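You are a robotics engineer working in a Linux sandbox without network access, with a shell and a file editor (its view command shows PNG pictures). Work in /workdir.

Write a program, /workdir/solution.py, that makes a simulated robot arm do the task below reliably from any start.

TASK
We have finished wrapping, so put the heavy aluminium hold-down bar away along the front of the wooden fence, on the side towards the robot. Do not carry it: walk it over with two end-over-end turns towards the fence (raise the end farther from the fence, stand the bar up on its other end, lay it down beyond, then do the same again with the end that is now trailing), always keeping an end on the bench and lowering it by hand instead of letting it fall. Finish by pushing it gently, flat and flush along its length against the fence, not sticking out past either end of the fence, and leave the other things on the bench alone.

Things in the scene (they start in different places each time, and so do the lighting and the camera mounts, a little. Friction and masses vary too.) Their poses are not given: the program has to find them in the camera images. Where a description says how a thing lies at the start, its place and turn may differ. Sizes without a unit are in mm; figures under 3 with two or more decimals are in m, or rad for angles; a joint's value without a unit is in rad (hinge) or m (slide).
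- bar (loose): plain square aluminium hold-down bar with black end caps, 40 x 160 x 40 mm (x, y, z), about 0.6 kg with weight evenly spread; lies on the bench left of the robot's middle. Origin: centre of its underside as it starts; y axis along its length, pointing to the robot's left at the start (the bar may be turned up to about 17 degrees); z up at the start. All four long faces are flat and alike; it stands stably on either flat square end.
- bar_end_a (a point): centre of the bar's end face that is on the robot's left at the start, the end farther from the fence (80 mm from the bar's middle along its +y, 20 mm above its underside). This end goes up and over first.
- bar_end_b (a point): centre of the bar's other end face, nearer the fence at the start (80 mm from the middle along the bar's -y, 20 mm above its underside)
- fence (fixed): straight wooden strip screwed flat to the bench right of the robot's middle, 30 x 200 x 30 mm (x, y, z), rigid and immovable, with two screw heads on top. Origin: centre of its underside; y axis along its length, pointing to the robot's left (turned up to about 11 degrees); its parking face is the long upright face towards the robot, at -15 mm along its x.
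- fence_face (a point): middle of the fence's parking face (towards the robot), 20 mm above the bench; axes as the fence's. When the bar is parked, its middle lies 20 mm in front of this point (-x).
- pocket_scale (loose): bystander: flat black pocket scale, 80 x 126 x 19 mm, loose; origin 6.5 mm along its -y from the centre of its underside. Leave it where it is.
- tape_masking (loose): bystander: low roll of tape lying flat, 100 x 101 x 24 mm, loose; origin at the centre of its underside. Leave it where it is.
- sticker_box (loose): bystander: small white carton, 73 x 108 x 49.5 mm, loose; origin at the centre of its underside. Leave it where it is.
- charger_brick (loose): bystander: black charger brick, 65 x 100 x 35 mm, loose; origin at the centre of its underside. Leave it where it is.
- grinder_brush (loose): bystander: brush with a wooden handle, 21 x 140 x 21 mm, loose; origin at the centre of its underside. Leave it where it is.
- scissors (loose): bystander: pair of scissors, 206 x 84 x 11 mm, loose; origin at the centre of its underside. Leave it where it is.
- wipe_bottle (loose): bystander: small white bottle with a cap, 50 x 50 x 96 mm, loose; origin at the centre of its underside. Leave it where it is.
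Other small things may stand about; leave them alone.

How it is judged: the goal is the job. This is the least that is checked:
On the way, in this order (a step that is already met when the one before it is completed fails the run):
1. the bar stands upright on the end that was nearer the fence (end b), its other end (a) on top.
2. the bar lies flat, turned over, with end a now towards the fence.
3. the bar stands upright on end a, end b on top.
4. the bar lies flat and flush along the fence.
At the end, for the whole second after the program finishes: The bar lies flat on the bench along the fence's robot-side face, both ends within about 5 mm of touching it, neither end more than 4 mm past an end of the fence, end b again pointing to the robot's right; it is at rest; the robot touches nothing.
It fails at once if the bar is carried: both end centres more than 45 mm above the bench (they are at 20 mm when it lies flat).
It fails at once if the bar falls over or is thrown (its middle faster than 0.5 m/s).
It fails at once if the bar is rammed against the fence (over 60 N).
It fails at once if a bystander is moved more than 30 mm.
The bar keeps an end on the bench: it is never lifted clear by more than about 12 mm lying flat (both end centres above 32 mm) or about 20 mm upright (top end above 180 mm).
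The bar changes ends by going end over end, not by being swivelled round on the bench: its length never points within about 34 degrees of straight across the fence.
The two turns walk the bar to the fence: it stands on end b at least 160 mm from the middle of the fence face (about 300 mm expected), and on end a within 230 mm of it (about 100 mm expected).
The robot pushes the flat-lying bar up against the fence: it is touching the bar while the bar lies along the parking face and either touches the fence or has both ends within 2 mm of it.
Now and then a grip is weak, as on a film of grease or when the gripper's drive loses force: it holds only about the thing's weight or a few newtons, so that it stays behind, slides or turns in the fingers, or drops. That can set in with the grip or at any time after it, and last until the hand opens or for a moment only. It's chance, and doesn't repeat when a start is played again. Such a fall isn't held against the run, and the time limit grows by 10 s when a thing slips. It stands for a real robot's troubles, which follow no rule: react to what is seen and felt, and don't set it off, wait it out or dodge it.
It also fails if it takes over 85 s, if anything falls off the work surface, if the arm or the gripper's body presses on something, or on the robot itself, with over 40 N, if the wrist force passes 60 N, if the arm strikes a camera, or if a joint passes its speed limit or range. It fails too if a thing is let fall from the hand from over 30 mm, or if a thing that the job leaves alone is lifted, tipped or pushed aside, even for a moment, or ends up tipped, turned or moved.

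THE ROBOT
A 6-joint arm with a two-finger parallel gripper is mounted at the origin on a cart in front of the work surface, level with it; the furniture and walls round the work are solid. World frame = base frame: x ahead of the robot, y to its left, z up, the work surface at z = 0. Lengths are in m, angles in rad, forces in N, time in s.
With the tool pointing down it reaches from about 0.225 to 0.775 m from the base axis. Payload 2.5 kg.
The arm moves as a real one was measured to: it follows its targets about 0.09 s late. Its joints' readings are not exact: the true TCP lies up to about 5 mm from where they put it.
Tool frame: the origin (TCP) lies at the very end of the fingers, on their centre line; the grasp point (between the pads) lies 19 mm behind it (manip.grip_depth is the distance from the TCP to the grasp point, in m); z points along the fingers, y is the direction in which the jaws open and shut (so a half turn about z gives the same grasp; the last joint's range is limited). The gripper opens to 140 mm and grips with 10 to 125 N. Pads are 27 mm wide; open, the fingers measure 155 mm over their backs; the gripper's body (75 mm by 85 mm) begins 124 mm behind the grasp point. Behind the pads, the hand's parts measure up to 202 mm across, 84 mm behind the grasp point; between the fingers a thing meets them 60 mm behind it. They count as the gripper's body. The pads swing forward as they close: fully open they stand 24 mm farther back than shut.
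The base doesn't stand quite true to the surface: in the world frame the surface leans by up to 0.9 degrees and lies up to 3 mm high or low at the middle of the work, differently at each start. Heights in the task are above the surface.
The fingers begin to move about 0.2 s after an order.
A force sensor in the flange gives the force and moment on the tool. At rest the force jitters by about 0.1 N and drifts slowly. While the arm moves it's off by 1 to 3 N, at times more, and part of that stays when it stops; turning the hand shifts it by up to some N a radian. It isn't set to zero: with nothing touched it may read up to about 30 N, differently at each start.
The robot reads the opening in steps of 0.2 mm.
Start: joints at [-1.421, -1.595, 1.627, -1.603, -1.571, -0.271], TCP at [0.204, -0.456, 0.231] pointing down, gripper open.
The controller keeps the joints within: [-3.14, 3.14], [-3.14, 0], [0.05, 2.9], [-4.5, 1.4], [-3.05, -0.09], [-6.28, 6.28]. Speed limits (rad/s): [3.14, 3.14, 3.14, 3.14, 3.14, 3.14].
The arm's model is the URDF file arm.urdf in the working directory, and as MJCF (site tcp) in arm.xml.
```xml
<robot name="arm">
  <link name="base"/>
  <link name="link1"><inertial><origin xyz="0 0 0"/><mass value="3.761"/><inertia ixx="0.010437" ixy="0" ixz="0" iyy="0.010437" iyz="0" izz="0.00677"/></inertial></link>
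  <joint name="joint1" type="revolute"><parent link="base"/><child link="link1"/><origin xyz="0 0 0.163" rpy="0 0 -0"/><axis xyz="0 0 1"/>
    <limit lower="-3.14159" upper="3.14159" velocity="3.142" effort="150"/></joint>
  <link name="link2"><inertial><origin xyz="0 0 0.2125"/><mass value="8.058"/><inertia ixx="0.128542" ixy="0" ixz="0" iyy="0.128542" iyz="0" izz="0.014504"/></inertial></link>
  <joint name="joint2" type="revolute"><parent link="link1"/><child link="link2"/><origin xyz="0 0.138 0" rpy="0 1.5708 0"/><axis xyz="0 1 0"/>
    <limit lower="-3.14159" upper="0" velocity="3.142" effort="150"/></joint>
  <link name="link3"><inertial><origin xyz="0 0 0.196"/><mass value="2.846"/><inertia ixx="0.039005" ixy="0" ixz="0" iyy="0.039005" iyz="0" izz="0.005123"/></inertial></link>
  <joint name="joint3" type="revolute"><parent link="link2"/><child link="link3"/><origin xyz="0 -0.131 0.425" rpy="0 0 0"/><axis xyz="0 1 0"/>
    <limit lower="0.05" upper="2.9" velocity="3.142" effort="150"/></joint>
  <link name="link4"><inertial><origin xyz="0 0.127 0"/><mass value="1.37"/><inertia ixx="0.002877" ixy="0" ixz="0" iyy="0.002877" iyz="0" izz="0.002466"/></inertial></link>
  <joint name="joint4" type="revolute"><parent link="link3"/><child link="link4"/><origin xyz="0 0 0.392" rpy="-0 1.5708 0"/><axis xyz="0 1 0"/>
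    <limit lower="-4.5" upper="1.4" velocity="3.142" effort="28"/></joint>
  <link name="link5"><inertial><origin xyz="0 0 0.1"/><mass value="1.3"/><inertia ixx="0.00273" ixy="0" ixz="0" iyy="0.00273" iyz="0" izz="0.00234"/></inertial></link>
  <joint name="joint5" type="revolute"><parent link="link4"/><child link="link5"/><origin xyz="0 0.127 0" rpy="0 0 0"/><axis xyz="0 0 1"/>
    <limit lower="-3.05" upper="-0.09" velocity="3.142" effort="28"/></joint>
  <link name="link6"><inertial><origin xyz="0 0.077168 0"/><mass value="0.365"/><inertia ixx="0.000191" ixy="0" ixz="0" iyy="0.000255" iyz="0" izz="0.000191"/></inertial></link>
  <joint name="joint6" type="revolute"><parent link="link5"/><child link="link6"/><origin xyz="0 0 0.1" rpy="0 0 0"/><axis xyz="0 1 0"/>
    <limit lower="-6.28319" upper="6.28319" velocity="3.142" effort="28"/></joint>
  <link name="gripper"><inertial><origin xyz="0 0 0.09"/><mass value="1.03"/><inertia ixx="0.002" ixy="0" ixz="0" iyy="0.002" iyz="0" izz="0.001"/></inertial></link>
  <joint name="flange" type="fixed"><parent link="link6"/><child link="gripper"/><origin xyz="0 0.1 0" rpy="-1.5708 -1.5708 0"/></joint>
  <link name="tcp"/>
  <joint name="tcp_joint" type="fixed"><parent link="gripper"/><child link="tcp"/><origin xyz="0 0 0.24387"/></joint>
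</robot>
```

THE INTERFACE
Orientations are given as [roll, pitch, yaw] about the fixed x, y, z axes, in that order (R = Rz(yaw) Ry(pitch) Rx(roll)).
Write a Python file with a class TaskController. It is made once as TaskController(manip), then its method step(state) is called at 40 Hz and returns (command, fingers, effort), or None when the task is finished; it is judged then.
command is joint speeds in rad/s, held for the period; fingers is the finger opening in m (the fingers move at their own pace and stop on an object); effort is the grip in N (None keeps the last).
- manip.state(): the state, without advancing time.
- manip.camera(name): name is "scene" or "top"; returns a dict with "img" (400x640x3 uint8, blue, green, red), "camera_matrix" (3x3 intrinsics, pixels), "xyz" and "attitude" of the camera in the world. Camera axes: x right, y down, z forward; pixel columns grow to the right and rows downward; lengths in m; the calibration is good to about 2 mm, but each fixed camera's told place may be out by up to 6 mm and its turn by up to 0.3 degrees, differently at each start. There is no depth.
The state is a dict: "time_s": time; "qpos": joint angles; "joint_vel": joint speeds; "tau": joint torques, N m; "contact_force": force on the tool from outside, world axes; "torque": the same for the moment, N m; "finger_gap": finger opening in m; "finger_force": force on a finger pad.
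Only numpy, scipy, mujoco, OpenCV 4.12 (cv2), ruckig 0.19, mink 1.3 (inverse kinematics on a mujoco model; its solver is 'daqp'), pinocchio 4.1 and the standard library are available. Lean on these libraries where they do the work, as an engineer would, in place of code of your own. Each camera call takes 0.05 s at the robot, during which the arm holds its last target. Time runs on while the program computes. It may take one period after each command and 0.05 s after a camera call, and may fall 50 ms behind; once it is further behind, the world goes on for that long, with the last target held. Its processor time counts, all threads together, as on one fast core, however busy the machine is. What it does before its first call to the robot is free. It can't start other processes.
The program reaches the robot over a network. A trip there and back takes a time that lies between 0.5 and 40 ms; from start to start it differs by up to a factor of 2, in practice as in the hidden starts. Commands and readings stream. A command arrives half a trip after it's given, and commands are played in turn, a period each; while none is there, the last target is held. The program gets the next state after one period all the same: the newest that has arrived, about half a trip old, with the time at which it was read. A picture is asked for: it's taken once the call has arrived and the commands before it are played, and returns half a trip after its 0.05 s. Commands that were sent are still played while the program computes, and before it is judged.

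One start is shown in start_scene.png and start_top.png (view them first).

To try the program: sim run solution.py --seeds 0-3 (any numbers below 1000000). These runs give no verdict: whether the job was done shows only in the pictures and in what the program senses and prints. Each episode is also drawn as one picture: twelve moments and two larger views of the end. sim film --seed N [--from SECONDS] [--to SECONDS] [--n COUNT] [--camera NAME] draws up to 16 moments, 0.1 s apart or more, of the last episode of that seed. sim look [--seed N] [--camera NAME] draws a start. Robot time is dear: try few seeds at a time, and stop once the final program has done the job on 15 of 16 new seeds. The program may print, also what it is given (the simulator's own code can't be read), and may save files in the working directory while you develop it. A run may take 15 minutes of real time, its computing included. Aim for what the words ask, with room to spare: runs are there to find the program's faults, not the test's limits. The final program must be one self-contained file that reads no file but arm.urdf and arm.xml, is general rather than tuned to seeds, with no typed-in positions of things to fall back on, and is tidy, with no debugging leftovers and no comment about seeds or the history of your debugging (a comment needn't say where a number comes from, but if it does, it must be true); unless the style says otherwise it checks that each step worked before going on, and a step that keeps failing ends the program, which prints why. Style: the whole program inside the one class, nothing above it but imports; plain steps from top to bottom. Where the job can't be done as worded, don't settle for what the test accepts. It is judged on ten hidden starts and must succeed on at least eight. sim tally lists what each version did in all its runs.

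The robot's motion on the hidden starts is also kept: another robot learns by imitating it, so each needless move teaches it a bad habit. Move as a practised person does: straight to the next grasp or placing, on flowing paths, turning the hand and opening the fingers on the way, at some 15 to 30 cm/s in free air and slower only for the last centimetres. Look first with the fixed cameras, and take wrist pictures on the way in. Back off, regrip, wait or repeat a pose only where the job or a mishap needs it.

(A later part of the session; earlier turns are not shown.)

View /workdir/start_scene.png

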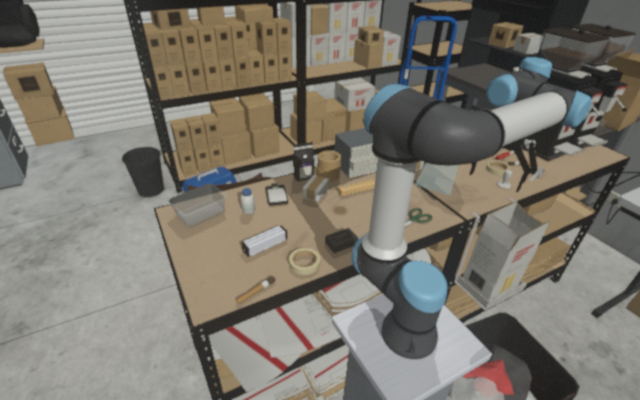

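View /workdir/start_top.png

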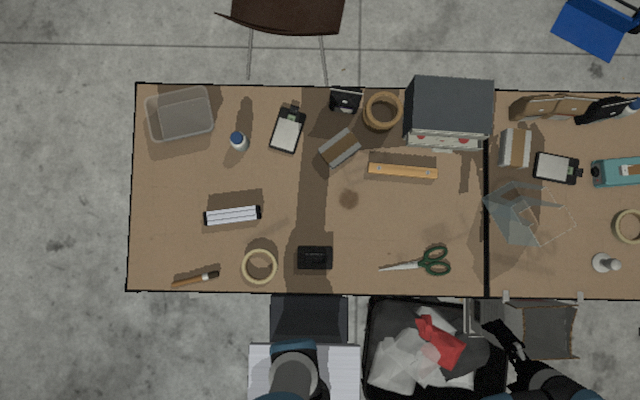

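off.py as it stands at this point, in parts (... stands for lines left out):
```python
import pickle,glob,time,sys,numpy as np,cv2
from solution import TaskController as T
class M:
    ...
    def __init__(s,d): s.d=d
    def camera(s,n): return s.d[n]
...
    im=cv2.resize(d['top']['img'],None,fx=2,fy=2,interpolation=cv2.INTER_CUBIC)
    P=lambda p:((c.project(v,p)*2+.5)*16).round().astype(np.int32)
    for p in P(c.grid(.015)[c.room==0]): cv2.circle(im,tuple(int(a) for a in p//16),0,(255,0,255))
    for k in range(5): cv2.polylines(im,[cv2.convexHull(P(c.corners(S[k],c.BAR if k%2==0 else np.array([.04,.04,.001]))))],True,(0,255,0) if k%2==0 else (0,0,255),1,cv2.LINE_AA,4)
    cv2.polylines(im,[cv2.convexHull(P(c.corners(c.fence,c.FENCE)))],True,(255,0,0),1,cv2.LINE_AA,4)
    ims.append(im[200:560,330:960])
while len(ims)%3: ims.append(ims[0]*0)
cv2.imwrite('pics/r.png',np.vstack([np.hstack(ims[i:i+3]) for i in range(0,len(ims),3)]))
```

```bash
cd /workdir; cat > solution.py <<'E'
import cv2
import mink
import mujoco
import numpy as np
import ruckig
from scipy.interpolate import BSpline
from scipy.ndimage import map_coordinates
from scipy.optimize import least_squares
from scipy.spatial.transform import Rotation


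class TaskController:
    """Walks the bar end over end to the fence and pushes it flush.

    The walk is four quarter turns (raise, lower, raise, lower), each with its own grip.
    The hand turns with the bar, and the wrist force keeps the bar's foot on the bench.

    station: [x, y, heading] of a resting bar or the fence; the heading is the way the bar walks.
    pitch:   how far the gripped end has swung: 0 trailing, pi/2 on top, pi leading.
    hand:    [x, y, z, heading, lean] of the grasp point; a positive lean puts the wrist ahead.
    All places are as the top camera sees them; self.shift takes them to the robot's frame.
    """

    DT = 0.025
    UP = np.array([0.0, 0.0, 1.0])
    QUARTER = np.pi / 2
    BAR = np.array([0.160, 0.040, 0.040])       # length, width, height
    FENCE = np.array([0.200, 0.030, 0.030])
    PARKED = 0.035                              # middle of the fence to middle of the parked bar
    GAP = 0.028                                 # left for a finger when the bar is laid by the fence
    ALONG, ABOVE = 0.136, 0.033                 # grasp point from the foot's edge, bar lying flat
    TILTS = np.radians([35, 33, 35, 25])        # preferred lean at the flat end of each quarter
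    GRIP = 60.0
    PRESS = 1.5                                 # load on the bench beyond the bar's weight
    MAP_ORIGIN, MAP_SHAPE, CELL = np.array([0.25, -0.55]), (150, 275), 0.004

    class Failure(Exception):
        pass

    def __init__(self, manip):
        self.manip = manip
        self.arm = mink.Configuration(mujoco.MjModel.from_xml_path("arm.xml"))
        self.tcp_task = mink.FrameTask("tcp", "site", 1.0, 1.0, lm_damping=1e-3)
        self.state = None
        self.fingers = 0.14
        self.shift = np.zeros(2)
        self.scene_shift = np.zeros(2)
        self.unloaded = []                      # (lean, vertical force) read with an empty hand
        self.tint, self.clutter = {}, {}
        self.script = self.run()

    def step(self, state):
        self.state = state
        try:
            return next(self.script, None)
        except self.Failure as why:
            print("Stopped:", why)
            return None

    # ------------------------------------------------------------------ the job

    def run(self):
        self.take_over()
        bar = self.survey()

        done, setbacks = 0, 0
        while done < 4:
            before = done
            done, bar = yield from self.quarter_turn(done, bar)
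            setbacks += done <= before
            if setbacks > 4:
                raise self.Failure(f"quarter turn {before + 1} keeps failing")

        for _ in range(5):
            along, _, skew = self.from_fence(bar)
            if abs(along) > 0.016 and abs(skew) < 0.15:
                yield from self.push_along_fence(bar)
                bar = self.see_lying(bar - np.r_[along * self.ahead_of(self.fence[2])[:2], 0])
                continue
            touched = yield from self.push_to_fence(bar)
            bar = self.see_lying(self.before_fence(0.0, along))
            along, gap, skew = self.from_fence(bar)
            gap += self.BAR[0] / 2 * abs(skew)
            if touched and gap < 0.004 and abs(along) < 0.019:
                print(f"Parked: widest gap {1e3 * gap:.1f} mm, {1e3 * along:.1f} mm off the fence's middle")
                return
        raise self.Failure("the bar will not lie flush along the fence")

    def quarter_turn(self, k, bar):
        """Grips, makes quarter turn k and lets go. Returns the quarters done and the bar's station."""
        target, tilt = self.plan(k, bar)
        lowering = k % 2 == 1
        pitch = lowering * self.QUARTER
        foot = self.foot(k, bar, target, 0.0)

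        holding = yield from self.grip(self.turn_pose(k, bar, target, tilt, 0.0))
        if holding:
            if not lowering:
                bar = self.see_held_flat(bar, calibrate=True)
            angle = yield from self.swing(
                lambda a: self.turn_pose(k, bar, target, tilt, a), self.QUARTER, to_flat=lowering, wary=True)
            angle = min(angle, self.QUARTER)
            foot = self.foot(k, bar, target, angle)
            holding, pitch, bar = yield from self.set_down(foot, pitch + angle)

        if holding:
            done = k - lowering + round(pitch / self.QUARTER)
            yield from self.release({0: 0.066, 2: 0.060, 4: 0.054}.get(done, 0.070))
            return done, bar

        print(f"The bar is not in the hand in quarter turn {k + 1}; looking for it")
        yield from self.stand_back()
        bar, upright = self.see_loose(foot)
        fell_ahead = (bar[:2] - foot) @ self.ahead_of(self.hand[3])[:2] > 0
        return k - lowering + (1 if upright else 2 * int(fell_ahead)), bar

    def grip(self, grasp):
        """Goes to the grasp, closing on arrival. True if the fingers stop on the bar."""
        distance = np.linalg.norm(grasp[:3] - self.hand[:3])
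        if self.fingers > 0.1:
            self.fingers = 0.076
            halfway = self.hand + (grasp - self.hand) * [0.5, 0.5, 0, 0.6, 0.6]
            path = [halfway, self.backed(grasp, 0.18), self.backed(grasp, 0.07), grasp]
        elif distance > 0.08 and grasp[2] < 0.1:
            path = [self.backed(self.hand, 0.07), self.backed(grasp, 0.07), grasp]
        else:
            path = [grasp]
        if not (yield from self.move(path, close_at=-0.2)):
            return False

        free, still = self.force(), 0
        for _ in range(40):
            gap = self.state["finger_gap"]
            yield self.servo(self.hand)
            if self.state["finger_gap"] > 0.054:
                free = self.force()
            still = still + 1 if gap < 0.05 and abs(self.state["finger_gap"] - gap) < 0.0005 else 0
            if still == 2:
                break
        self.unloaded.append((self.hand[4], free[2]))
        return self.holding()

    def swing(self, path, span, to_flat, wary=False):
        """Follows path(angle) with the foot kept lightly on the bench. Returns the angle reached.

        A swing to flat ends when the gripped end is felt to land. Any swing stops if the bar
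        is lost or jams; a wary one also stops when the grip goes weak or shifts.
        """
        top_rate, acceleration = 1.0, 2.2
        end = span + 0.3 * to_flat
        gap = self.state["finger_gap"]
        angle = rate = lift = load = 0.0
        landing, stopping = 0, False
        while angle < end and not (stopping and rate <= 0):
            excess = self.pressing() - self.PRESS
            load += 0.3 * (excess - load)
            height = self.hand[2]
            landing = landing + 1 if to_flat and height < 0.062 and excess > 4.5 else 0
            if landing == 2 or (to_flat and height < 0.024):
                angle = span
                break
            slipping = self.state["finger_force"] < 0.7 * self.GRIP or abs(self.state["finger_gap"] - gap) > 0.0015
            if not stopping and (not self.holding() or abs(lift) > 0.02 or load > 32 or (wary and slipping)):
                print(f"The grip slips or the bar jams {np.degrees(angle):.0f} degrees into a swing")
                stopping = True

            limit = min(top_rate, np.sqrt(1.6 * acceleration * (end - angle)) + 0.01)
            if to_flat:
                limit = min(limit, (0.008 + 2.2 * max(height - 0.037, 0)) / self.ALONG)
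            limit *= 0.0 if stopping else np.clip(1.5 - load / 16, 0.2, 1)
            rate += np.clip(limit - rate, -3 * acceleration * self.DT, acceleration * self.DT)
            angle = min(angle + rate * self.DT, end)
            lift += np.clip(0.0006 * excess, -0.01, 0.02) * self.DT
            yield self.servo(path(angle) + [0, 0, lift, 0, 0])

        for _ in range(5):
            yield self.servo(self.hand + [0, 0, 0.0004 * max(self.pressing() - self.PRESS, 0) * self.DT, 0, 0])
        return angle

    def set_down(self, foot, pitch):
        """Checks that the held bar rests on a face, and if not swings it onto the nearest one.

        Returns whether it is still held, its pitch and its station.
        """
        for attempt in range(4):
            if not self.holding():
                return False, pitch, None
            ahead = self.ahead_of(self.hand[3])[:2]
            bar = np.r_[foot - self.foot_offset(pitch) * ahead, self.hand[3]]
            if min(pitch, np.pi - pitch) < 0.01:
                return True, pitch, self.see_held_flat(bar, calibrate=attempt == 0)
            bar, pitch = self.see_held_raised(bar, pitch)
            rest = self.QUARTER * round(pitch / self.QUARTER)
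            if rest == self.QUARTER and abs(pitch - rest) < np.radians(5):
                return True, rest, bar

            print(f"The bar is {np.degrees(abs(rest - pitch)):.0f} degrees from resting; setting it down")
            foot = bar[:2] + self.foot_offset(pitch) * ahead
            start, sense = self.hand, np.sign(rest - pitch) or np.sign(rest - self.QUARTER)
            angle = yield from self.swing(
                lambda a: self.pivoted(start, foot, sense * a), abs(rest - pitch), to_flat=rest != self.QUARTER)
            pitch = np.clip(pitch + sense * (angle - 1e-6), 0, np.pi)
        raise self.Failure("the bar cannot be brought to rest on a face")

    def release(self, opening):
        self.fingers = opening
        for _ in range(40):
            yield self.servo(self.hand)
            if self.state["finger_gap"] > 0.048:
                self.unloaded.append((self.hand[4], self.force()[2]))
                return
        raise self.Failure("the fingers do not open")

    def stand_back(self):
        """Opens the hand and takes it up and out of the top camera's view of the bench."""
        self.fingers = 0.11
        clear = np.array([0.37, self.hand[1], 0.22, self.hand[3], 0.0])
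        out = self.backed(self.hand, 0.08)
        yield from self.move([out, np.r_[out[:2], max(out[2], 0.22), out[3:]], clear])
        yield from self.wait(0.15)

    def push_to_fence(self, bar):
        _, gap, skew = self.from_fence(bar)
        reach = self.BAR[1] / 2 + 0.0075 + 0.02 * abs(skew)
        return (yield from self.push(bar, self.left_of(self.fence[2]), reach, gap, overrun=0.015))

    def push_along_fence(self, bar):
        along = self.from_fence(bar)[0]
        direction = -np.sign(along) * self.ahead_of(self.fence[2])
        yield from self.push(bar, direction, self.BAR[0] / 2 + 0.0135, abs(along), overrun=0.0)

    def push(self, bar, direction, reach, distance, overrun):
        """Slides the bar with shut fingers, which meet it `reach` from its middle, and withdraws.

        True if the bar was felt to come up against something.
        """
        run_up = 0.009
        forward, up = np.r_[direction, 0, 0], np.r_[self.UP, 0, 0]
        start = np.r_[bar[:2], 0.031, self.fence[2], 0] - (reach + run_up) * forward
        path = [start + 0.07 * up, start + 0.04 * up, start]
        if self.hand[2] < 0.06:
            path = [self.hand + 0.04 * up, self.hand + 0.07 * up] + path
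        if not (yield from self.move(path, close_at=0.3)):
            raise self.Failure("something is in the way of the fingers beside the bar")

        free, left, speed, resistance = self.force(), run_up + distance, 0.0, 0.0
        while left > -overrun and resistance < 8:
            limit = np.clip(2.5 * (left - 0.001), 0.008, 0.05) * np.clip(1.5 - resistance / 7, 0.3, 1)
            speed = min(limit, speed + 0.25 * self.DT)
            left -= speed * self.DT
            yield self.servo(self.hand + speed * self.DT * forward)
            resistance += 0.6 * ((free - self.force()) @ direction - resistance)

        away = self.hand - np.r_[0.08 * self.left_of(self.fence[2]), -0.09, 0, 0]
        yield from self.move([self.hand - 0.012 * forward, self.hand - 0.012 * forward + 0.07 * up, away], guarded=False)
        yield from self.wait(0.1)
        return resistance >= 8

    # ------------------------------------------------------------------ touch

    def force(self):
        return np.array(self.state["contact_force"])

    def holding(self):
        return 0.033 < self.state["finger_gap"] < 0.046

    def pressing(self):
        """Upward force on the hand; the sensor's zero follows the lean as seen with an empty hand."""
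        leans, forces = np.transpose(self.unloaded)
        spread = leans - leans.mean()
        slope = spread @ forces / (spread @ spread + 0.25)
        return self.force()[2] - forces[-1] - slope * (self.hand[4] - leans[-1])

    # ------------------------------------------------------------------ planning

    def plan(self, first, start):
        """Lays out the rest of the walk and returns the next station and the hand's tilt for it.

        The foot slides as little as it can while bar and fingers keep clear of other things
        and the arm stays well within its reach.
        """
        count = 4 - first
        face = self.fence[:2] - self.FENCE[1] / 2 * self.left_of(self.fence[2])[:2]
        angles = np.linspace(0, self.QUARTER, 7)

        def unpack(x):
            return np.vstack([start, x[count + 1:].reshape(-1, 3), self.before_fence(x[count])]), x[:count]

        def crowding(xy, needed):
            return 4 * np.maximum(needed - self.clearance(xy), 0)

        def cost(x):
            stations, tilts = unpack(x)
            gap = x[count]
            terms = [0.15 * (tilts - self.TILTS[first:]), 6 * (gap - self.GAP), 40 * max(0.019 - gap, 0),
                     2 * crowding(self.before_fence(gap + 0.0365)[None, :2], 0.022)]
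            for k, a, b, tilt in zip(range(first, 4), stations, stations[1:], tilts):
                hand, foot = self.turn_pose(k, a, b, tilt, angles), self.foot(k, a, b, angles)
                grasp, side = hand[:, :2], 0.024 * self.left_of(hand[:, 3])[:, :2]
                low = np.clip(1.5 - hand[:, 2] / 0.1, 0, 1)
                terms += [foot[-1] - foot[0], 0.08 * (b[2] - a[2]), self.strain(hand),
                          crowding(foot, 0.044), low * crowding((foot + grasp) / 2, 0.044),
                          low * crowding(grasp + side, 0.03), low * crowding(grasp - side, 0.03)]
                if k % 2 == 0:
                    # The first stand is to be well away from the fence, the second close to it.
                    spare = np.linalg.norm(b[:2] - face) - 0.195
                    terms.append(10 * (min(spare, 0) if k == 0 else max(spare, 0)))
            return np.hstack(terms)

        between = np.linspace(start, self.before_fence(self.GAP), count + 1)[1:-1]
        stations, tilts = unpack(self.minimise(cost, np.r_[self.TILTS[first:], self.GAP, between.ravel()], 1e-2))
        return stations[1], tilts[0]

    def strain(self, hand):
        """How far hand poses go towards a stretched elbow or a wrist in line with the shoulder."""
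        back = self.back_of(hand)
        wrist = hand[:, :3] + (0.344 - self.manip.grip_depth) * back
        radius = np.maximum(np.hypot(wrist[:, 0], wrist[:, 1]), 0.14)
        shoulder_axis = self.left_of(np.arctan2(wrist[:, 1], wrist[:, 0]) - np.arcsin(0.134 / radius))
        link = np.cross(shoulder_axis, back)
        sine = np.linalg.norm(link, axis=1)
        forearm_end = wrist - 0.1 * link / sine[:, None] - 0.134 * shoulder_axis
        reach = np.linalg.norm(forearm_end - 0.163 * self.UP, axis=1)
        return np.r_[10 * np.maximum(reach - 0.785, 0), np.maximum(0.45 - sine, 0)]

    def clearance(self, xy):
        return map_coordinates(self.room, ((xy - self.MAP_ORIGIN) / self.CELL).T, output=float, order=1, mode="nearest")

    @staticmethod
    def minimise(residuals, guess, tolerance):
        change = least_squares(lambda d: residuals(guess + d - 1), np.ones(len(guess)),
                               diff_step=2e-4, ftol=tolerance, max_nfev=20).x - 1
        return guess + change

    # ------------------------------------------------------------------ geometry

    def turn_pose(self, k, a, b, tilt, angle):
        """The hand, `angle` into quarter turn k from station a to station b."""
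        side, rise = (1, self.QUARTER - angle) if k % 2 else (-1, angle)
        heading = a[2] + self.ease(angle / self.QUARTER / (0.7 if k % 2 else 1.0)) * (b[2] - a[2])
        out = np.asarray(side * (self.ALONG * np.cos(rise) - self.ABOVE * np.sin(rise)))
        xy = self.foot(k, a, b, angle) + out[..., None] * self.ahead_of(heading)[..., :2]
        z = self.ALONG * np.sin(rise) + self.ABOVE * np.cos(rise)
        return np.stack([xy[..., 0], xy[..., 1], z, heading, side * (tilt - rise)], axis=-1)

    def foot(self, k, a, b, angle):
        """The edge the bar turns on. It slides while the bar is low, which twists the grip least."""
        long, short = self.BAR[:2] / 2
        start = a[:2] + (short if k % 2 else long) * self.ahead_of(a[2])[:2]
        end = b[:2] - (long if k % 2 else short) * self.ahead_of(b[2])[:2]
        share = self.ease((angle / self.QUARTER - 0.25 * (k % 2)) / 0.75)
        return start + share[..., None] * (end - start)

    def foot_offset(self, pitch):
        """How far ahead of the bar's middle its foot is."""
        return (self.BAR[0] * np.cos(pitch) + np.copysign(self.BAR[2], pitch - self.QUARTER - 1e-9) * np.sin(pitch)) / 2

    def pivoted(self, hand, foot, angle):
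        turn, edge = Rotation.from_rotvec(angle * self.left_of(hand[3])), np.r_[foot, 0]
        return np.r_[edge + turn.apply(hand[:3] - edge), hand[3], hand[4] + angle]

    def before_fence(self, gap, along=0.0):
        offset = along * self.ahead_of(self.fence[2]) - (self.PARKED + gap) * self.left_of(self.fence[2])
        return self.fence + offset

    def from_fence(self, bar):
        """The bar's offset along the fence, the gap at its middle, and its skew."""
        offset = np.r_[bar[:2] - self.fence[:2], 0]
        heading = self.fence[2]
        return offset @ self.ahead_of(heading), -offset @ self.left_of(heading) - self.PARKED, bar[2] - heading

    def corners(self, station, size, pitch=0.0):
        ahead, cos, sin = self.ahead_of(station[2]), np.cos(pitch), np.sin(pitch)
        axes = np.array([cos * ahead - sin * self.UP, self.left_of(station[2]), sin * ahead + cos * self.UP])
        points = (np.indices((2, 2, 2)).reshape(3, -1).T - 0.5) * size @ axes
        return points + [station[0], station[1], -points[:, 2].min()]

    def backed(self, hand, distance):
        return hand + np.r_[distance * self.back_of(hand), 0, 0]

    def back_of(self, hand):
        lean = hand[..., 4:5]
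        return np.cos(lean) * self.UP + np.sin(lean) * self.ahead_of(hand[..., 3])

    def left_of(self, heading):
        return self.ahead_of(heading + self.QUARTER)

    @staticmethod
    def ahead_of(heading):
        return np.array([np.cos(heading), np.sin(heading), 0 * heading]).T

    @staticmethod
    def ease(share):
        share = np.clip(share, 0, 1)
        return np.asarray(share ** 2 * (3 - 2 * share))

    # ------------------------------------------------------------------ motion

    def take_over(self):
        self.arm.update(np.array(self.state["qpos"]))
        tcp = self.arm.data.site("tcp")
        axes = tcp.xmat.reshape(3, 3)
        self.jaw_sign = 1.0 if axes[0, 1] > 0 else -1.0
        left = self.jaw_sign * axes[:, 1]
        self.hand = np.r_[tcp.xpos - self.manip.grip_depth * axes[:, 2], np.arctan2(left[1], left[0]) - self.QUARTER, 0]
        self.unloaded.append((0.0, self.force()[2]))

    def servo(self, hand):
        """The command that brings the arm's target to this hand pose in one period."""
        self.hand = hand
        z, y = -self.back_of(hand), self.jaw_sign * self.left_of(hand[3])
        turn = mink.SO3.from_matrix(np.column_stack([np.cross(y, z), y, z]))
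        place = hand[:3] + np.r_[self.shift, 0] + self.manip.grip_depth * z
        self.tcp_task.set_target(mink.SE3.from_rotation_and_translation(turn, place))
        before = self.arm.q
        for _ in range(2):
            self.arm.integrate_inplace(mink.solve_ik(self.arm, [self.tcp_task], 1.0, "daqp", 1e-6), 1.0)
        speed = (self.arm.q - before) / self.DT
        speed /= max(1.0, np.abs(speed).max() / 2.6)
        self.arm.update(before + speed * self.DT)
        return speed, self.fingers, self.GRIP

    def move(self, poses, close_at=None, guarded=True):
        """Flows past the poses to the last one. False if the hand bumps into something.

        close_at is when to order the fingers shut: seconds from the start or, if negative, the end.
        """
        points, degree = np.vstack([self.hand, *poses]), min(3, len(poses))
        knots = np.r_[np.zeros(degree), np.linspace(0, 1, len(points) - degree + 1), np.ones(degree)]
        curve, u = BSpline(knots, points, degree), np.linspace(0, 1, 300)
        strides = np.linalg.norm(np.diff(curve(u), axis=0) * [1, 1, 1, 0.18, 0.18], axis=1)
        arc = np.r_[0, np.cumsum(strides + 1e-8)]

        request, profile = ruckig.InputParameter(1), ruckig.Trajectory(1)
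        request.target_position = [arc[-1]]
        request.max_velocity, request.max_acceleration, request.max_jerk = [0.3], [0.7], [3.5]
        ruckig.Ruckig(1).calculate(request, profile)

        if close_at is not None and close_at < 0:
            close_at += profile.duration
        usual = self.force()
        for time in np.linspace(0, profile.duration, int(profile.duration / self.DT) + 2)[1:]:
            if close_at is not None and time >= close_at:
                self.fingers = 0.0
            yield self.servo(curve(np.interp(profile.at_time(time)[0][0], arc, u)))
            usual += 0.05 * (self.force() - usual)
            if guarded and np.linalg.norm(self.force() - usual) > 18:
                return False
        return True

    def wait(self, seconds):
        for _ in range(round(seconds / self.DT)):
            yield self.servo(self.hand)

    # ------------------------------------------------------------------ sight

    def survey(self):
        """Finds the fence, the bar and everything else on the bench. Returns the bar's station."""
        top, scene = self.look("top"), self.look("scene")
        blue, green = top["chroma"][..., 0], top["chroma"][..., 1]

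        fence = self.search(top, np.clip((np.maximum(green, 0) - blue) / 0.18, 0, 1), self.FENCE, 20)
        bar = self.search(top, np.clip(blue / 0.25, 0, 1), self.BAR, 30)
        if fence is None or bar is None:
            raise self.Failure("cannot find the " + ("fence" if fence is None else "bar"))
        wood = self.likeness(top, self.tint_of(top, fence, self.FENCE))
        self.fence = self.fit([(top, wood, np.ones_like(wood))], lambda s: self.corners(s, self.FENCE), fence)

        seen = {}
        for view in (top, scene):
            name = view["name"]
            self.tint[name] = self.tint_of(view, bar, self.BAR)
            self.clutter[name] = np.zeros(blue.shape, bool)
            evidence = self.evidence(view)
            seen[name] = self.fit([evidence], lambda s: self.corners(s, self.BAR), bar)
            alike = cv2.dilate((evidence[1] > 0.4).astype(np.uint8), np.ones((3, 3), np.uint8)) > 0
            self.clutter[name] = alike & ~self.outline(view, self.corners(seen[name], self.BAR), 3)
        bar = seen["top"]
        self.scene_shift = bar[:2] - seen["scene"][:2]

        odd = np.linalg.norm(cv2.blur(top["chroma"], (2, 2)), axis=2) > 0.11
        odd = (odd | (top["bright"] > 0.2) | (top["bright"] < -1.1)) & ~self.outline(top, self.corners(bar, self.BAR), 3)
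        _, labels, stats, _ = cv2.connectedComponentsWithStats(odd.astype(np.uint8))
        odd &= stats[labels, cv2.CC_STAT_AREA] >= 15
        odd |= self.outline(top, self.corners(self.fence, self.FENCE), 0)
        free = self.sample(top, odd.astype(np.float32), self.grid(0.015)) < 0.4
        self.room = self.CELL * cv2.distanceTransform(free.astype(np.uint8), cv2.DIST_L2, cv2.DIST_MASK_PRECISE)
        return bar

    def see_held_flat(self, expected, calibrate):
        """Where the gripped, lying bar is. The jaws centre it, which shows the camera's error."""
        ahead = self.ahead_of(expected[2])
        evidence = [self.evidence(self.look("top"))]
        guesses = [expected + d * ahead for d in np.arange(-0.08, 0.081, 0.005)]
        guess = max(guesses, key=lambda s: self.support(evidence, self.corners(s, self.BAR))
                    - 300 * np.linalg.norm(s - expected))
        xy = self.fit(evidence, lambda p: self.corners(np.r_[p, expected[2]], self.BAR), guess[:2])
        error = np.r_[xy - expected[:2], 0]
        if not calibrate or abs(error @ ahead) > 0.014:
            error -= (error @ ahead) * ahead
        if np.linalg.norm(error) < 0.02:
            self.shift = self.shift - error[:2]
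            self.hand = self.hand + np.r_[error, 0, 0]
        return np.r_[xy, expected[2]]

    def see_held_raised(self, expected, pitch):
        """The station and pitch of the gripped bar standing on its foot."""
        ahead, left = self.ahead_of(expected[2]), self.left_of(expected[2])
        evidence = [self.evidence(self.look(name)) for name in ("top", "scene")]

        def corners(p):
            return self.corners(expected + p[0] * ahead + p[2] * left, self.BAR, pitch + p[1])

        def off_axis(p):
            across = np.sin(pitch + p[1]) * ahead + np.cos(pitch + p[1]) * self.UP
            return (self.hand[:3] - corners(p).mean(axis=0)) @ across

        # The pads stay near their place across the bar, or they would have lost it.
        usual = off_axis(np.zeros(3))

        def doubt(p):
            return np.array([300 * (off_axis(p) - usual), 30 * p[0], 10 * p[1], 300 * p[2]])

        guesses = [np.array([d + 0.056 * abs(np.sin(pitch)) * -turn, turn, 0])
                   for turn in np.arange(-0.54, 0.55, 0.06) for d in np.arange(-0.024, 0.025, 0.008)]
        guess = max(guesses, key=lambda p: self.support(evidence, corners(p)) - doubt(p) @ doubt(p))
        found = self.fit(evidence, corners, guess, doubt)
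        if abs(found[0]) < 0.012 and abs(found[1]) < np.radians(5):
            found[0] = 0.0
        return expected + found[0] * ahead, np.clip(pitch + found[1], 0, np.pi)

    def see_lying(self, expected):
        """Where the lying bar is, the hand being clear of it."""
        evidence = self.evidence(self.look("top"))
        corners = self.corners(expected, self.BAR)
        if self.support([evidence], corners) < 0.7 * self.outline(evidence[0], corners, 0).sum():
            found = self.search(evidence[0], evidence[1] * evidence[2], self.BAR, 85)
            expected = expected if found is None else found
        return self.fit([evidence], lambda s: self.corners(s, self.BAR), expected)

    def see_loose(self, foot):
        """The station of a bar that left the hand near `foot`, and whether it stands upright."""
        evidence = [self.evidence(self.look(name)) for name in ("top", "scene")]
        top, alike, known = evidence[0]
        lying = self.search(top, alike * known, self.BAR, 85)
        if lying is not None:
            return self.fit(evidence[:1], lambda s: self.corners(s, self.BAR), lying), False

        def corners(station):
            return self.corners(station, self.BAR, self.QUARTER)

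        steps = np.arange(-0.048, 0.049, 0.008)
        guess = max((np.r_[foot + [x, y], self.hand[3]] for x in steps for y in steps),
                    key=lambda s: self.support(evidence, corners(s)))
        if self.support(evidence[:1], corners(guess)) < 80:
            raise self.Failure("the bar is lost from sight")
        return self.fit(evidence[:1], corners, guess), True

    def look(self, name):
        """A picture, with its colours taken relative to the bench's so that lighting drops out."""
        view = dict(self.manip.camera(name), name=name)
        view["axes"] = Rotation.from_euler("xyz", view["attitude"]).as_matrix()
        view["xyz"] = np.array(view["xyz"]) + np.r_[self.scene_shift * (name == "scene"), 0]
        colour = cv2.log(view["img"].astype(np.float32) + 4)
        bench = self.sample(view, colour, self.grid(0.0)[20:110:3, 40:240:3]).reshape(-1, 3)
        warm = bench[bench[:, 2] - bench[:, 0] > 0.15]
        blue, green, red = cv2.split(colour - np.median(warm if len(warm) else bench, axis=0))
        view["chroma"] = cv2.merge([blue - (green + red) / 2, green - red])
        view["bright"] = (blue + green + red) / 3
        return view

    def tint_of(self, view, station, size):
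        return np.median(view["chroma"][self.outline(view, self.corners(station, size * [0.8, 0.6, 1]), 0)], axis=0)

    @staticmethod
    def likeness(view, tint):
        return np.clip(view["chroma"] @ (tint / (tint @ tint)), 0, 1)

    def evidence(self, view):
        """The view, how bar-like each pixel is, and which pixels can be trusted about that.

        Grey or black pixels say nothing where the robot or another thing could be their cause.
        """
        dark = np.clip((-1.0 - view["bright"]) / 0.3, 0, 1)
        alike = np.maximum(self.likeness(view, self.tint[view["name"]]), dark)

        joint = {name: self.arm.data.body(name).xpos - np.r_[self.shift, 0]
                 for name in ("link1", "link2", "link3", "link4", "link5", "link6")}
        elbow = joint["link2"] + 0.425 * self.arm.data.body("link2").xmat[2::3]
        grasp, back, left = self.hand[:3], self.back_of(self.hand), self.left_of(self.hand[3])
        half = self.state["finger_gap"] / 2
        knuckles = [grasp + 0.09 * back + s * (half + 0.04) * left for s in (-1, 1)]
        tips = [grasp - 0.015 * back + s * half * left for s in (-1, 1)]
        chain = [np.zeros(3), joint["link1"], joint["link2"], elbow, *(joint[f"link{i}"] for i in (3, 4, 5, 6))]
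        limbs = [(a, b, 0.095 if i < 4 else 0.08) for i, (a, b) in enumerate(zip(chain, chain[1:]))]
        limbs += [(joint["link6"], grasp + 0.15 * back, 0.055), (*knuckles, 0.03)]
        fingers = [(tip, knuckle, 0.028) for tip, knuckle in zip(tips, knuckles)]

        hidden = self.clutter[view["name"]] | self.capsules(view, limbs)
        hidden |= self.capsules(view, fingers) & (view["bright"] < -0.7)
        return view, alike, 1.0 - (hidden & ((alike > 0.3) | (view["bright"] < -0.9)))

    def search(self, view, alike, size, spread):
        """The best place on the bench for a lying strip of this size, or None if none fits."""
        plan_view = self.sample(view, alike.astype(np.float32), self.grid(size[2]))
        offsets = self.CELL * (np.indices((61, 61)).transpose(1, 2, 0) - 30)
        best, station = 0.4, None
        for heading in np.radians(np.arange(-90 - spread, -89 + spread, 5)):
            axes = np.array([self.ahead_of(heading), self.left_of(heading)])[:, :2]
            outside = (np.abs(offsets @ axes.T) - size[:2] / 2).max(axis=2)
            body, rim = outside < 0, (outside > 0.004) & (outside < 0.016)
            score = cv2.filter2D(plan_view, -1, np.float32(body / body.sum() - rim / rim.sum()))
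            cell = np.unravel_index(score.argmax(), score.shape)
            if score[cell] > best:
                best, station = score[cell], np.r_[self.MAP_ORIGIN + self.CELL * np.array(cell), heading]
        return station

    def support(self, evidence, corners):
        """Pixels for, less pixels against, a box with these corners."""
        total = 0.0
        for view, alike, known in evidence:
            hull = cv2.convexHull(self.project(view, corners))
            x, y, width, height = cv2.boundingRect(np.maximum(hull, 0))
            window = np.s_[y:y + height, x:x + width]
            votes = (2 * alike[window] - 1) * known[window]
            if votes.size:
                inside = cv2.fillConvexPoly(np.zeros(votes.shape, np.uint8), np.int32((hull - [x, y]) * 16), 1, shift=4)
                total += votes[inside > 0].sum()
        return total

    def fit(self, evidence, corners, guess, doubt=lambda p: []):
        """Refines the guess until the outline of corners(guess) matches the pictures."""
        patches = []
        for view, alike, known in evidence:
            rows, cols = np.nonzero(self.outline(view, corners(guess), 5) & (known > 0))
            patches.append((view, np.column_stack([cols, rows]), alike[rows, cols]))

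        def mismatch(p):
            terms = [doubt(p), 5 * (p - guess)]
            for view, pixels, alike in patches:
                hull = cv2.convexHull(self.project(view, corners(p)))[:, 0].astype(float)
                edges = np.roll(hull, -1, axis=0) - hull
                inward = edges[:, ::-1] * [-1, 1] / np.linalg.norm(edges, axis=1)[:, None]
                depth = (pixels @ inward.T - (hull * inward).sum(axis=1)).min(axis=1)
                terms.append(0.5 + 0.5 * np.tanh(depth / 0.8) - alike)
            return np.concatenate(terms)

        return self.minimise(mismatch, guess, 1e-3)

    def outline(self, view, corners, margin):
        hull = cv2.convexHull(self.project(view, corners))
        mask = cv2.fillConvexPoly(np.zeros(view["bright"].shape, np.uint8), np.int32(hull * 16), 1, shift=4)
        return cv2.dilate(mask, np.ones((2 * margin + 1, 2 * margin + 1), np.uint8)) > 0

    def capsules(self, view, parts):
        mask = np.zeros(view["bright"].shape, np.uint8)
        for a, b, radius in parts:
            ends = np.array([a, b])
            depth = max(((ends - view["xyz"]) @ view["axes"][:, 2]).min(), 0.1)
            width = round(2 * radius * view["camera_matrix"][0][0] / depth)
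            cv2.line(mask, *self.project(view, ends).round().astype(int).tolist(), 1, width)
        return mask > 0

    def grid(self, height):
        xy = self.MAP_ORIGIN + self.CELL * np.indices(self.MAP_SHAPE).transpose(1, 2, 0)
        return np.dstack([xy, np.full(self.MAP_SHAPE, height)])

    def sample(self, view, image, points):
        return cv2.remap(image, self.project(view, points), None, cv2.INTER_LINEAR)

    @staticmethod
    def project(view, points):
        rays = (points - view["xyz"]) @ view["axes"] @ np.transpose(view["camera_matrix"])
        return (rays[..., :2] / rays[..., 2:]).astype(np.float32)
E
cat > off.py <<'E'
import pickle,glob,time,sys,numpy as np,cv2
from solution import TaskController as T
class M:
    grip_depth=.0188
    def __init__(s,d): s.d=d
    def camera(s,n): return s.d[n]
if __name__=='__main__':
  ims=[]
  for f in sorted(glob.glob(sys.argv[1])):
    d=pickle.load(open(f,'rb')); c=T(M(d)); c.state=d['st']; c.take_over(); t=time.process_time()
    bar=c.survey(); t1=time.process_time()
    S=[bar];tl=[]
    for k in range(4):
        s,a=c.plan(k,S[-1]); S.append(s); tl.append(a)
    S=np.array(S);t2=time.process_time()
    print(f[5:8],bar.round(3),c.fence.round(3),(c.scene_shift*1e3).round(),c.tint['top'].round(2),np.degrees(tl).round(),np.degrees(S[:,2]).round(),[int(1e3*np.linalg.norm(c.foot(k,S[k],S[k+1],1.571)-c.foot(k,S[k],S[k+1],0.))) for k in range(4)],'gap',round(c.from_fence(S[4])[1]*1e3),round(t1-t,2),round(t2-t1,2))
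    v=c.look('top')
    im=cv2.resize(d['top']['img'],None,fx=2,fy=2,interpolation=cv2.INTER_CUBIC)
    P=lambda p:((c.project(v,p)*2+.5)*16).round().astype(np.int32)
    for p in P(c.grid(.015)[c.room==0]): cv2.circle(im,tuple(int(a) for a in p//16),0,(255,0,255))
    for k in range(5): cv2.polylines(im,[cv2.convexHull(P(c.corners(S[k],c.BAR if k%2==0 else np.array([.04,.04,.001]))))],True,(0,255,0) if k%2==0 else (0,0,255),1,cv2.LINE_AA,4)
    cv2.polylines(im,[cv2.convexHull(P(c.corners(c.fence,c.FENCE)))],True,(255,0,0),1,cv2.LINE_AA,4)
    im=im[220:560,330:960].copy(); cv2.putText(im,f[5:8],(5,20),0,.7,(0,255,255),2); ims.append(cv2.resize(im,None,fx=.75,fy=.75,interpolation=cv2.INTER_AREA))
  while len(ims)%4: ims.append(ims[0]*0)
  cv2.imwrite('pics/r.png',np.vstack([np.hstack(ims[i:i+4]) for i in range(0,len(ims),4)]))
E
OMP_NUM_THREADS=1 python off.py 'data/c*.pkl'
```

View /workdir/pics/r.png

```text
c00 [ 0.56   0.185 -1.303] [ 0.597 -0.206 -1.607] [-6.  6.] [0.26 0.19] [35. 33. 35. 25.] [-75. -88. -98. -96. -92.] [8, 8, 7, 3] gap 31 0.53 0.29
c01 [ 0.508  0.217 -1.813] [ 0.586 -0.156 -1.749] [ 8. -4.] [0.28 0.17] [35. 33. 35. 25.] [-104.  -94.  -86.  -92. -100.] [12, 12, 12, 15] gap 32 0.46 0.14
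c02 [ 0.578  0.135 -1.866] [ 0.609 -0.25  -1.483] [5. 4.] [0.24 0.14] [35. 33. 35. 27.] [-107. -101.  -96.  -91.  -85.] [0, 0, 0, 5] gap 31 0.38 0.24
c03 [ 0.545  0.218 -1.521] [ 0.661 -0.236 -1.706] [-5. -5.] [0.26 0.16] [35. 33. 35. 26.] [-87. -84. -83. -90. -98.] [13, 13, 13, 18] gap 31 0.44 0.17
c04 [ 0.561  0.164 -1.828] [ 0.544 -0.106 -1.706] [-9.  2.] [0.3  0.18] [35. 33. 35. 25.] [-105. -111. -112. -104.  -98.] [33, 30, 31, 31] gap 30 0.41 0.21
c05 [ 0.522  0.294 -1.7  ] [ 0.583 -0.281 -1.756] [-11.  -0.] [0.36 0.2 ] [35. 33. 35. 25.] [ -97.  -93.  -90.  -94. -101.] [41, 41, 41, 43] gap 31 0.4 0.2
c06 [ 0.553  0.315 -1.733] [ 0.659 -0.278 -1.44 ] [-1.  4.] [0.28 0.16] [35. 33. 35. 27.] [-99. -92. -86. -84. -83.] [51, 51, 51, 51] gap 31 0.37 0.19
c07 [ 0.48   0.245 -1.644] [ 0.522 -0.156 -1.636] [-14.  -0.] [0.26 0.15] [35. 33. 35. 25.] [-94. -93. -92. -93. -94.] [8, 8, 8, 21] gap 27 0.38 0.32
c08 [ 0.463  0.242 -1.4  ] [ 0.597 -0.339 -1.624] [-14.   4.] [0.4  0.23] [35. 33. 35. 26.] [-80. -81. -82. -87. -93.] [45, 45, 45, 46] gap 31 0.38 0.14
c09 [ 0.645  0.077 -1.408] [ 0.675 -0.26  -1.404] [9. 2.] [0.29 0.17] [35. 33. 35. 27.] [ -81.  -94. -100.  -90.  -80.] [32, 18, 5, 7] gap 32 0.42 0.28
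c10 [ 0.493  0.161 -1.783] [ 0.629 -0.267 -1.435] [-8.  3.] [0.27 0.16] [35. 33. 35. 25.] [-102.  -89.  -80.  -80.  -82.] [13, 13, 13, 17] gap 31 0.42 0.15
c11 [ 0.512  0.147 -1.856] [ 0.606 -0.259 -1.717] [ 2. -4.] [0.25 0.16] [35. 33. 35. 27.] [-106.  -93.  -84.  -90.  -98.] [10, 11, 10, 14] gap 32 0.37 0.17
c12 [ 0.484  0.265 -1.352] [ 0.565 -0.163 -1.482] [-4.  2.] [0.29 0.18] [35. 33. 35. 25.] [-77. -85. -91. -89. -85.] [10, 10, 10, 10] gap 31 0.37 0.22
c13 [ 0.545  0.29  -1.768] [ 0.615 -0.13  -1.728] [-3.  6.] [0.27 0.15] [35. 33. 35. 25.] [-101.  -93.  -88.  -92.  -99.] [7, 7, 7, 12] gap 31 0.39 0.13
c14 [ 0.455  0.256 -1.839] [ 0.5   -0.169 -1.633] [0. 6.] [0.27 0.16] [35. 33. 35. 25.] [-105.  -91.  -83.  -90.  -94.] [22, 16, 29, 64] gap 20 0.39 0.34
c15 [ 0.495  0.172 -1.716] [ 0.666 -0.188 -1.771] [-0.  5.] [0.26 0.17] [35. 33. 35. 27.] [ -98.  -81.  -69.  -83. -101.] [18, 18, 18, 21] gap 32 0.36 0.17
c16 [ 0.506  0.087 -1.653] [ 0.476 -0.277 -1.528] [-14.   1.] [0.3  0.21] [35. 33. 35. 25.] [ -95. -105. -114. -106.  -88.] [7, 16, 6, 4] gap 32 0.42 0.22
c17 [ 0.508  0.267 -1.819] [ 0.572 -0.265 -1.54 ] [-1.  6.] [0.28 0.16] [35. 33. 35. 27.] [-104.  -95.  -89.  -89.  -88.] [34, 34, 34, 35] gap 31 0.41 0.14
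c18 [ 0.522  0.221 -1.664] [ 0.653 -0.141 -1.427] [-4. -8.] [0.29 0.17] [35. 33. 35. 27.] [-95. -87. -80. -80. -82.] [6, 7, 7, 13] gap 31 0.49 0.19
c19 [ 0.486  0.188 -1.833] [ 0.538 -0.106 -1.553] [7. 1.] [0.29 0.17] [35. 33. 35. 25.] [-105.  -98.  -93.  -90.  -89.] [25, 25, 25, 27] gap 30 0.41 0.17
c20 [ 0.449  0.176 -1.553] [ 0.489 -0.222 -1.376] [-5.  1.] [0.24 0.16] [35. 33. 35. 25.] [-89. -94. -97. -96. -79.] [5, 6, 12, 11] gap 31 0.36 0.41
c21 [ 0.544  0.288 -1.821] [ 0.656 -0.285 -1.726] [-7.  8.] [0.24 0.13] [35. 33. 35. 27.] [-104.  -93.  -85.  -89.  -99.] [44, 44, 44, 45] gap 31 0.42 0.18
c22 [ 0.461  0.254 -1.807] [ 0.573 -0.206 -1.684] [ 2. -2.] [0.28 0.15] [35. 33. 35. 26.] [-104.  -91.  -82.  -88.  -96.] [18, 18, 18, 19] gap 31 0.39 0.17
c23 [ 0.627  0.208 -1.485] [ 0.664 -0.263 -1.437] [13. -3.] [0.33 0.19] [35. 33. 35. 27.] [-85. -92. -96. -91. -82.] [24, 22, 22, 19] gap 32 0.4 0.22
c24 [ 0.547  0.161 -1.565] [ 0.6   -0.139 -1.736] [-7.  6.] [0.27 0.16] [35. 33. 35. 25.] [-90. -92. -94. -97. -99.] [27, 27, 27, 28] gap 32 0.39 0.15
c25 [ 0.528  0.12  -1.646] [ 0.57  -0.302 -1.452] [5. 2.] [0.25 0.15] [35. 33. 35. 26.] [-94. -95. -95. -90. -83.] [9, 9, 9, 7] gap 31 0.4 0.24
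c26 [ 0.585  0.138 -1.446] [ 0.644 -0.248 -1.704] [ 5. -7.] [0.25 0.15] [35. 33. 35. 26.] [-83. -89. -93. -96. -98.] [6, 5, 5, 11] gap 31 0.4 0.16
c27 [ 0.512  0.246 -1.672] [ 0.553 -0.296 -1.688] [-2. -5.] [0.29 0.15] [35. 33. 35. 26.] [-96. -93. -92. -94. -97.] [33, 33, 33, 35] gap 30 0.39 0.13
c28 [ 0.59   0.261 -1.849] [ 0.665 -0.196 -1.386] [5. 2.] [0.23 0.13] [35. 33. 35. 27.] [-106.  -97.  -90.  -85.  -79.] [19, 19, 18, 21] gap 32 0.38 0.2
c29 [ 0.59   0.206 -1.706] [ 0.643 -0.293 -1.61 ] [-12.   5.] [0.26 0.14] [35. 33. 35. 27.] [-98. -94. -91. -92. -92.] [24, 24, 24, 25] gap 32 0.41 0.14
c30 [ 0.483  0.113 -1.51 ] [ 0.583 -0.264 -1.723] [-7. -4.] [0.27 0.15] [35. 33. 35. 27.] [-87. -85. -85. -91. -99.] [9, 9, 9, 12] gap 32 0.4 0.14
c31 [ 0.559  0.049 -1.591] [ 0.56  -0.278 -1.701] [-1.  6.] [0.33 0.19] [35. 33. 35. 25.] [ -91. -100. -106. -102.  -97.] [21, 20, 17, 18] gap 31 0.4 0.24
c32 [ 0.607  0.299 -1.679] [ 0.665 -0.158 -1.502] [ 1. 11.] [0.25 0.14] [35. 33. 35. 25.] [-96. -95. -93. -89. -86.] [16, 16, 15, 17] gap 32 0.39 0.23
c33 [ 0.462  0.317 -1.72 ] [ 0.648 -0.18  -1.553] [2. 8.] [0.23 0.13] [35. 33. 35. 27.] [-99. -85. -74. -79. -89.] [32, 31, 31, 34] gap 31 0.39 0.18
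c34 [ 0.456  0.235 -1.481] [ 0.495 -0.121 -1.411] [-8. -2.] [0.32 0.18] [35. 33. 35. 25.] [ -85.  -94. -103.  -88.  -81.] [10, 10, 8, 17] gap 28 0.33 0.22
c35 [ 0.454  0.218 -1.304] [ 0.493 -0.218 -1.406] [-8. 14.] [0.32 0.18] [35. 33. 35. 25.] [-75. -86. -99. -92. -81.] [12, 18, 18, 10] gap 25 0.39 0.23
```

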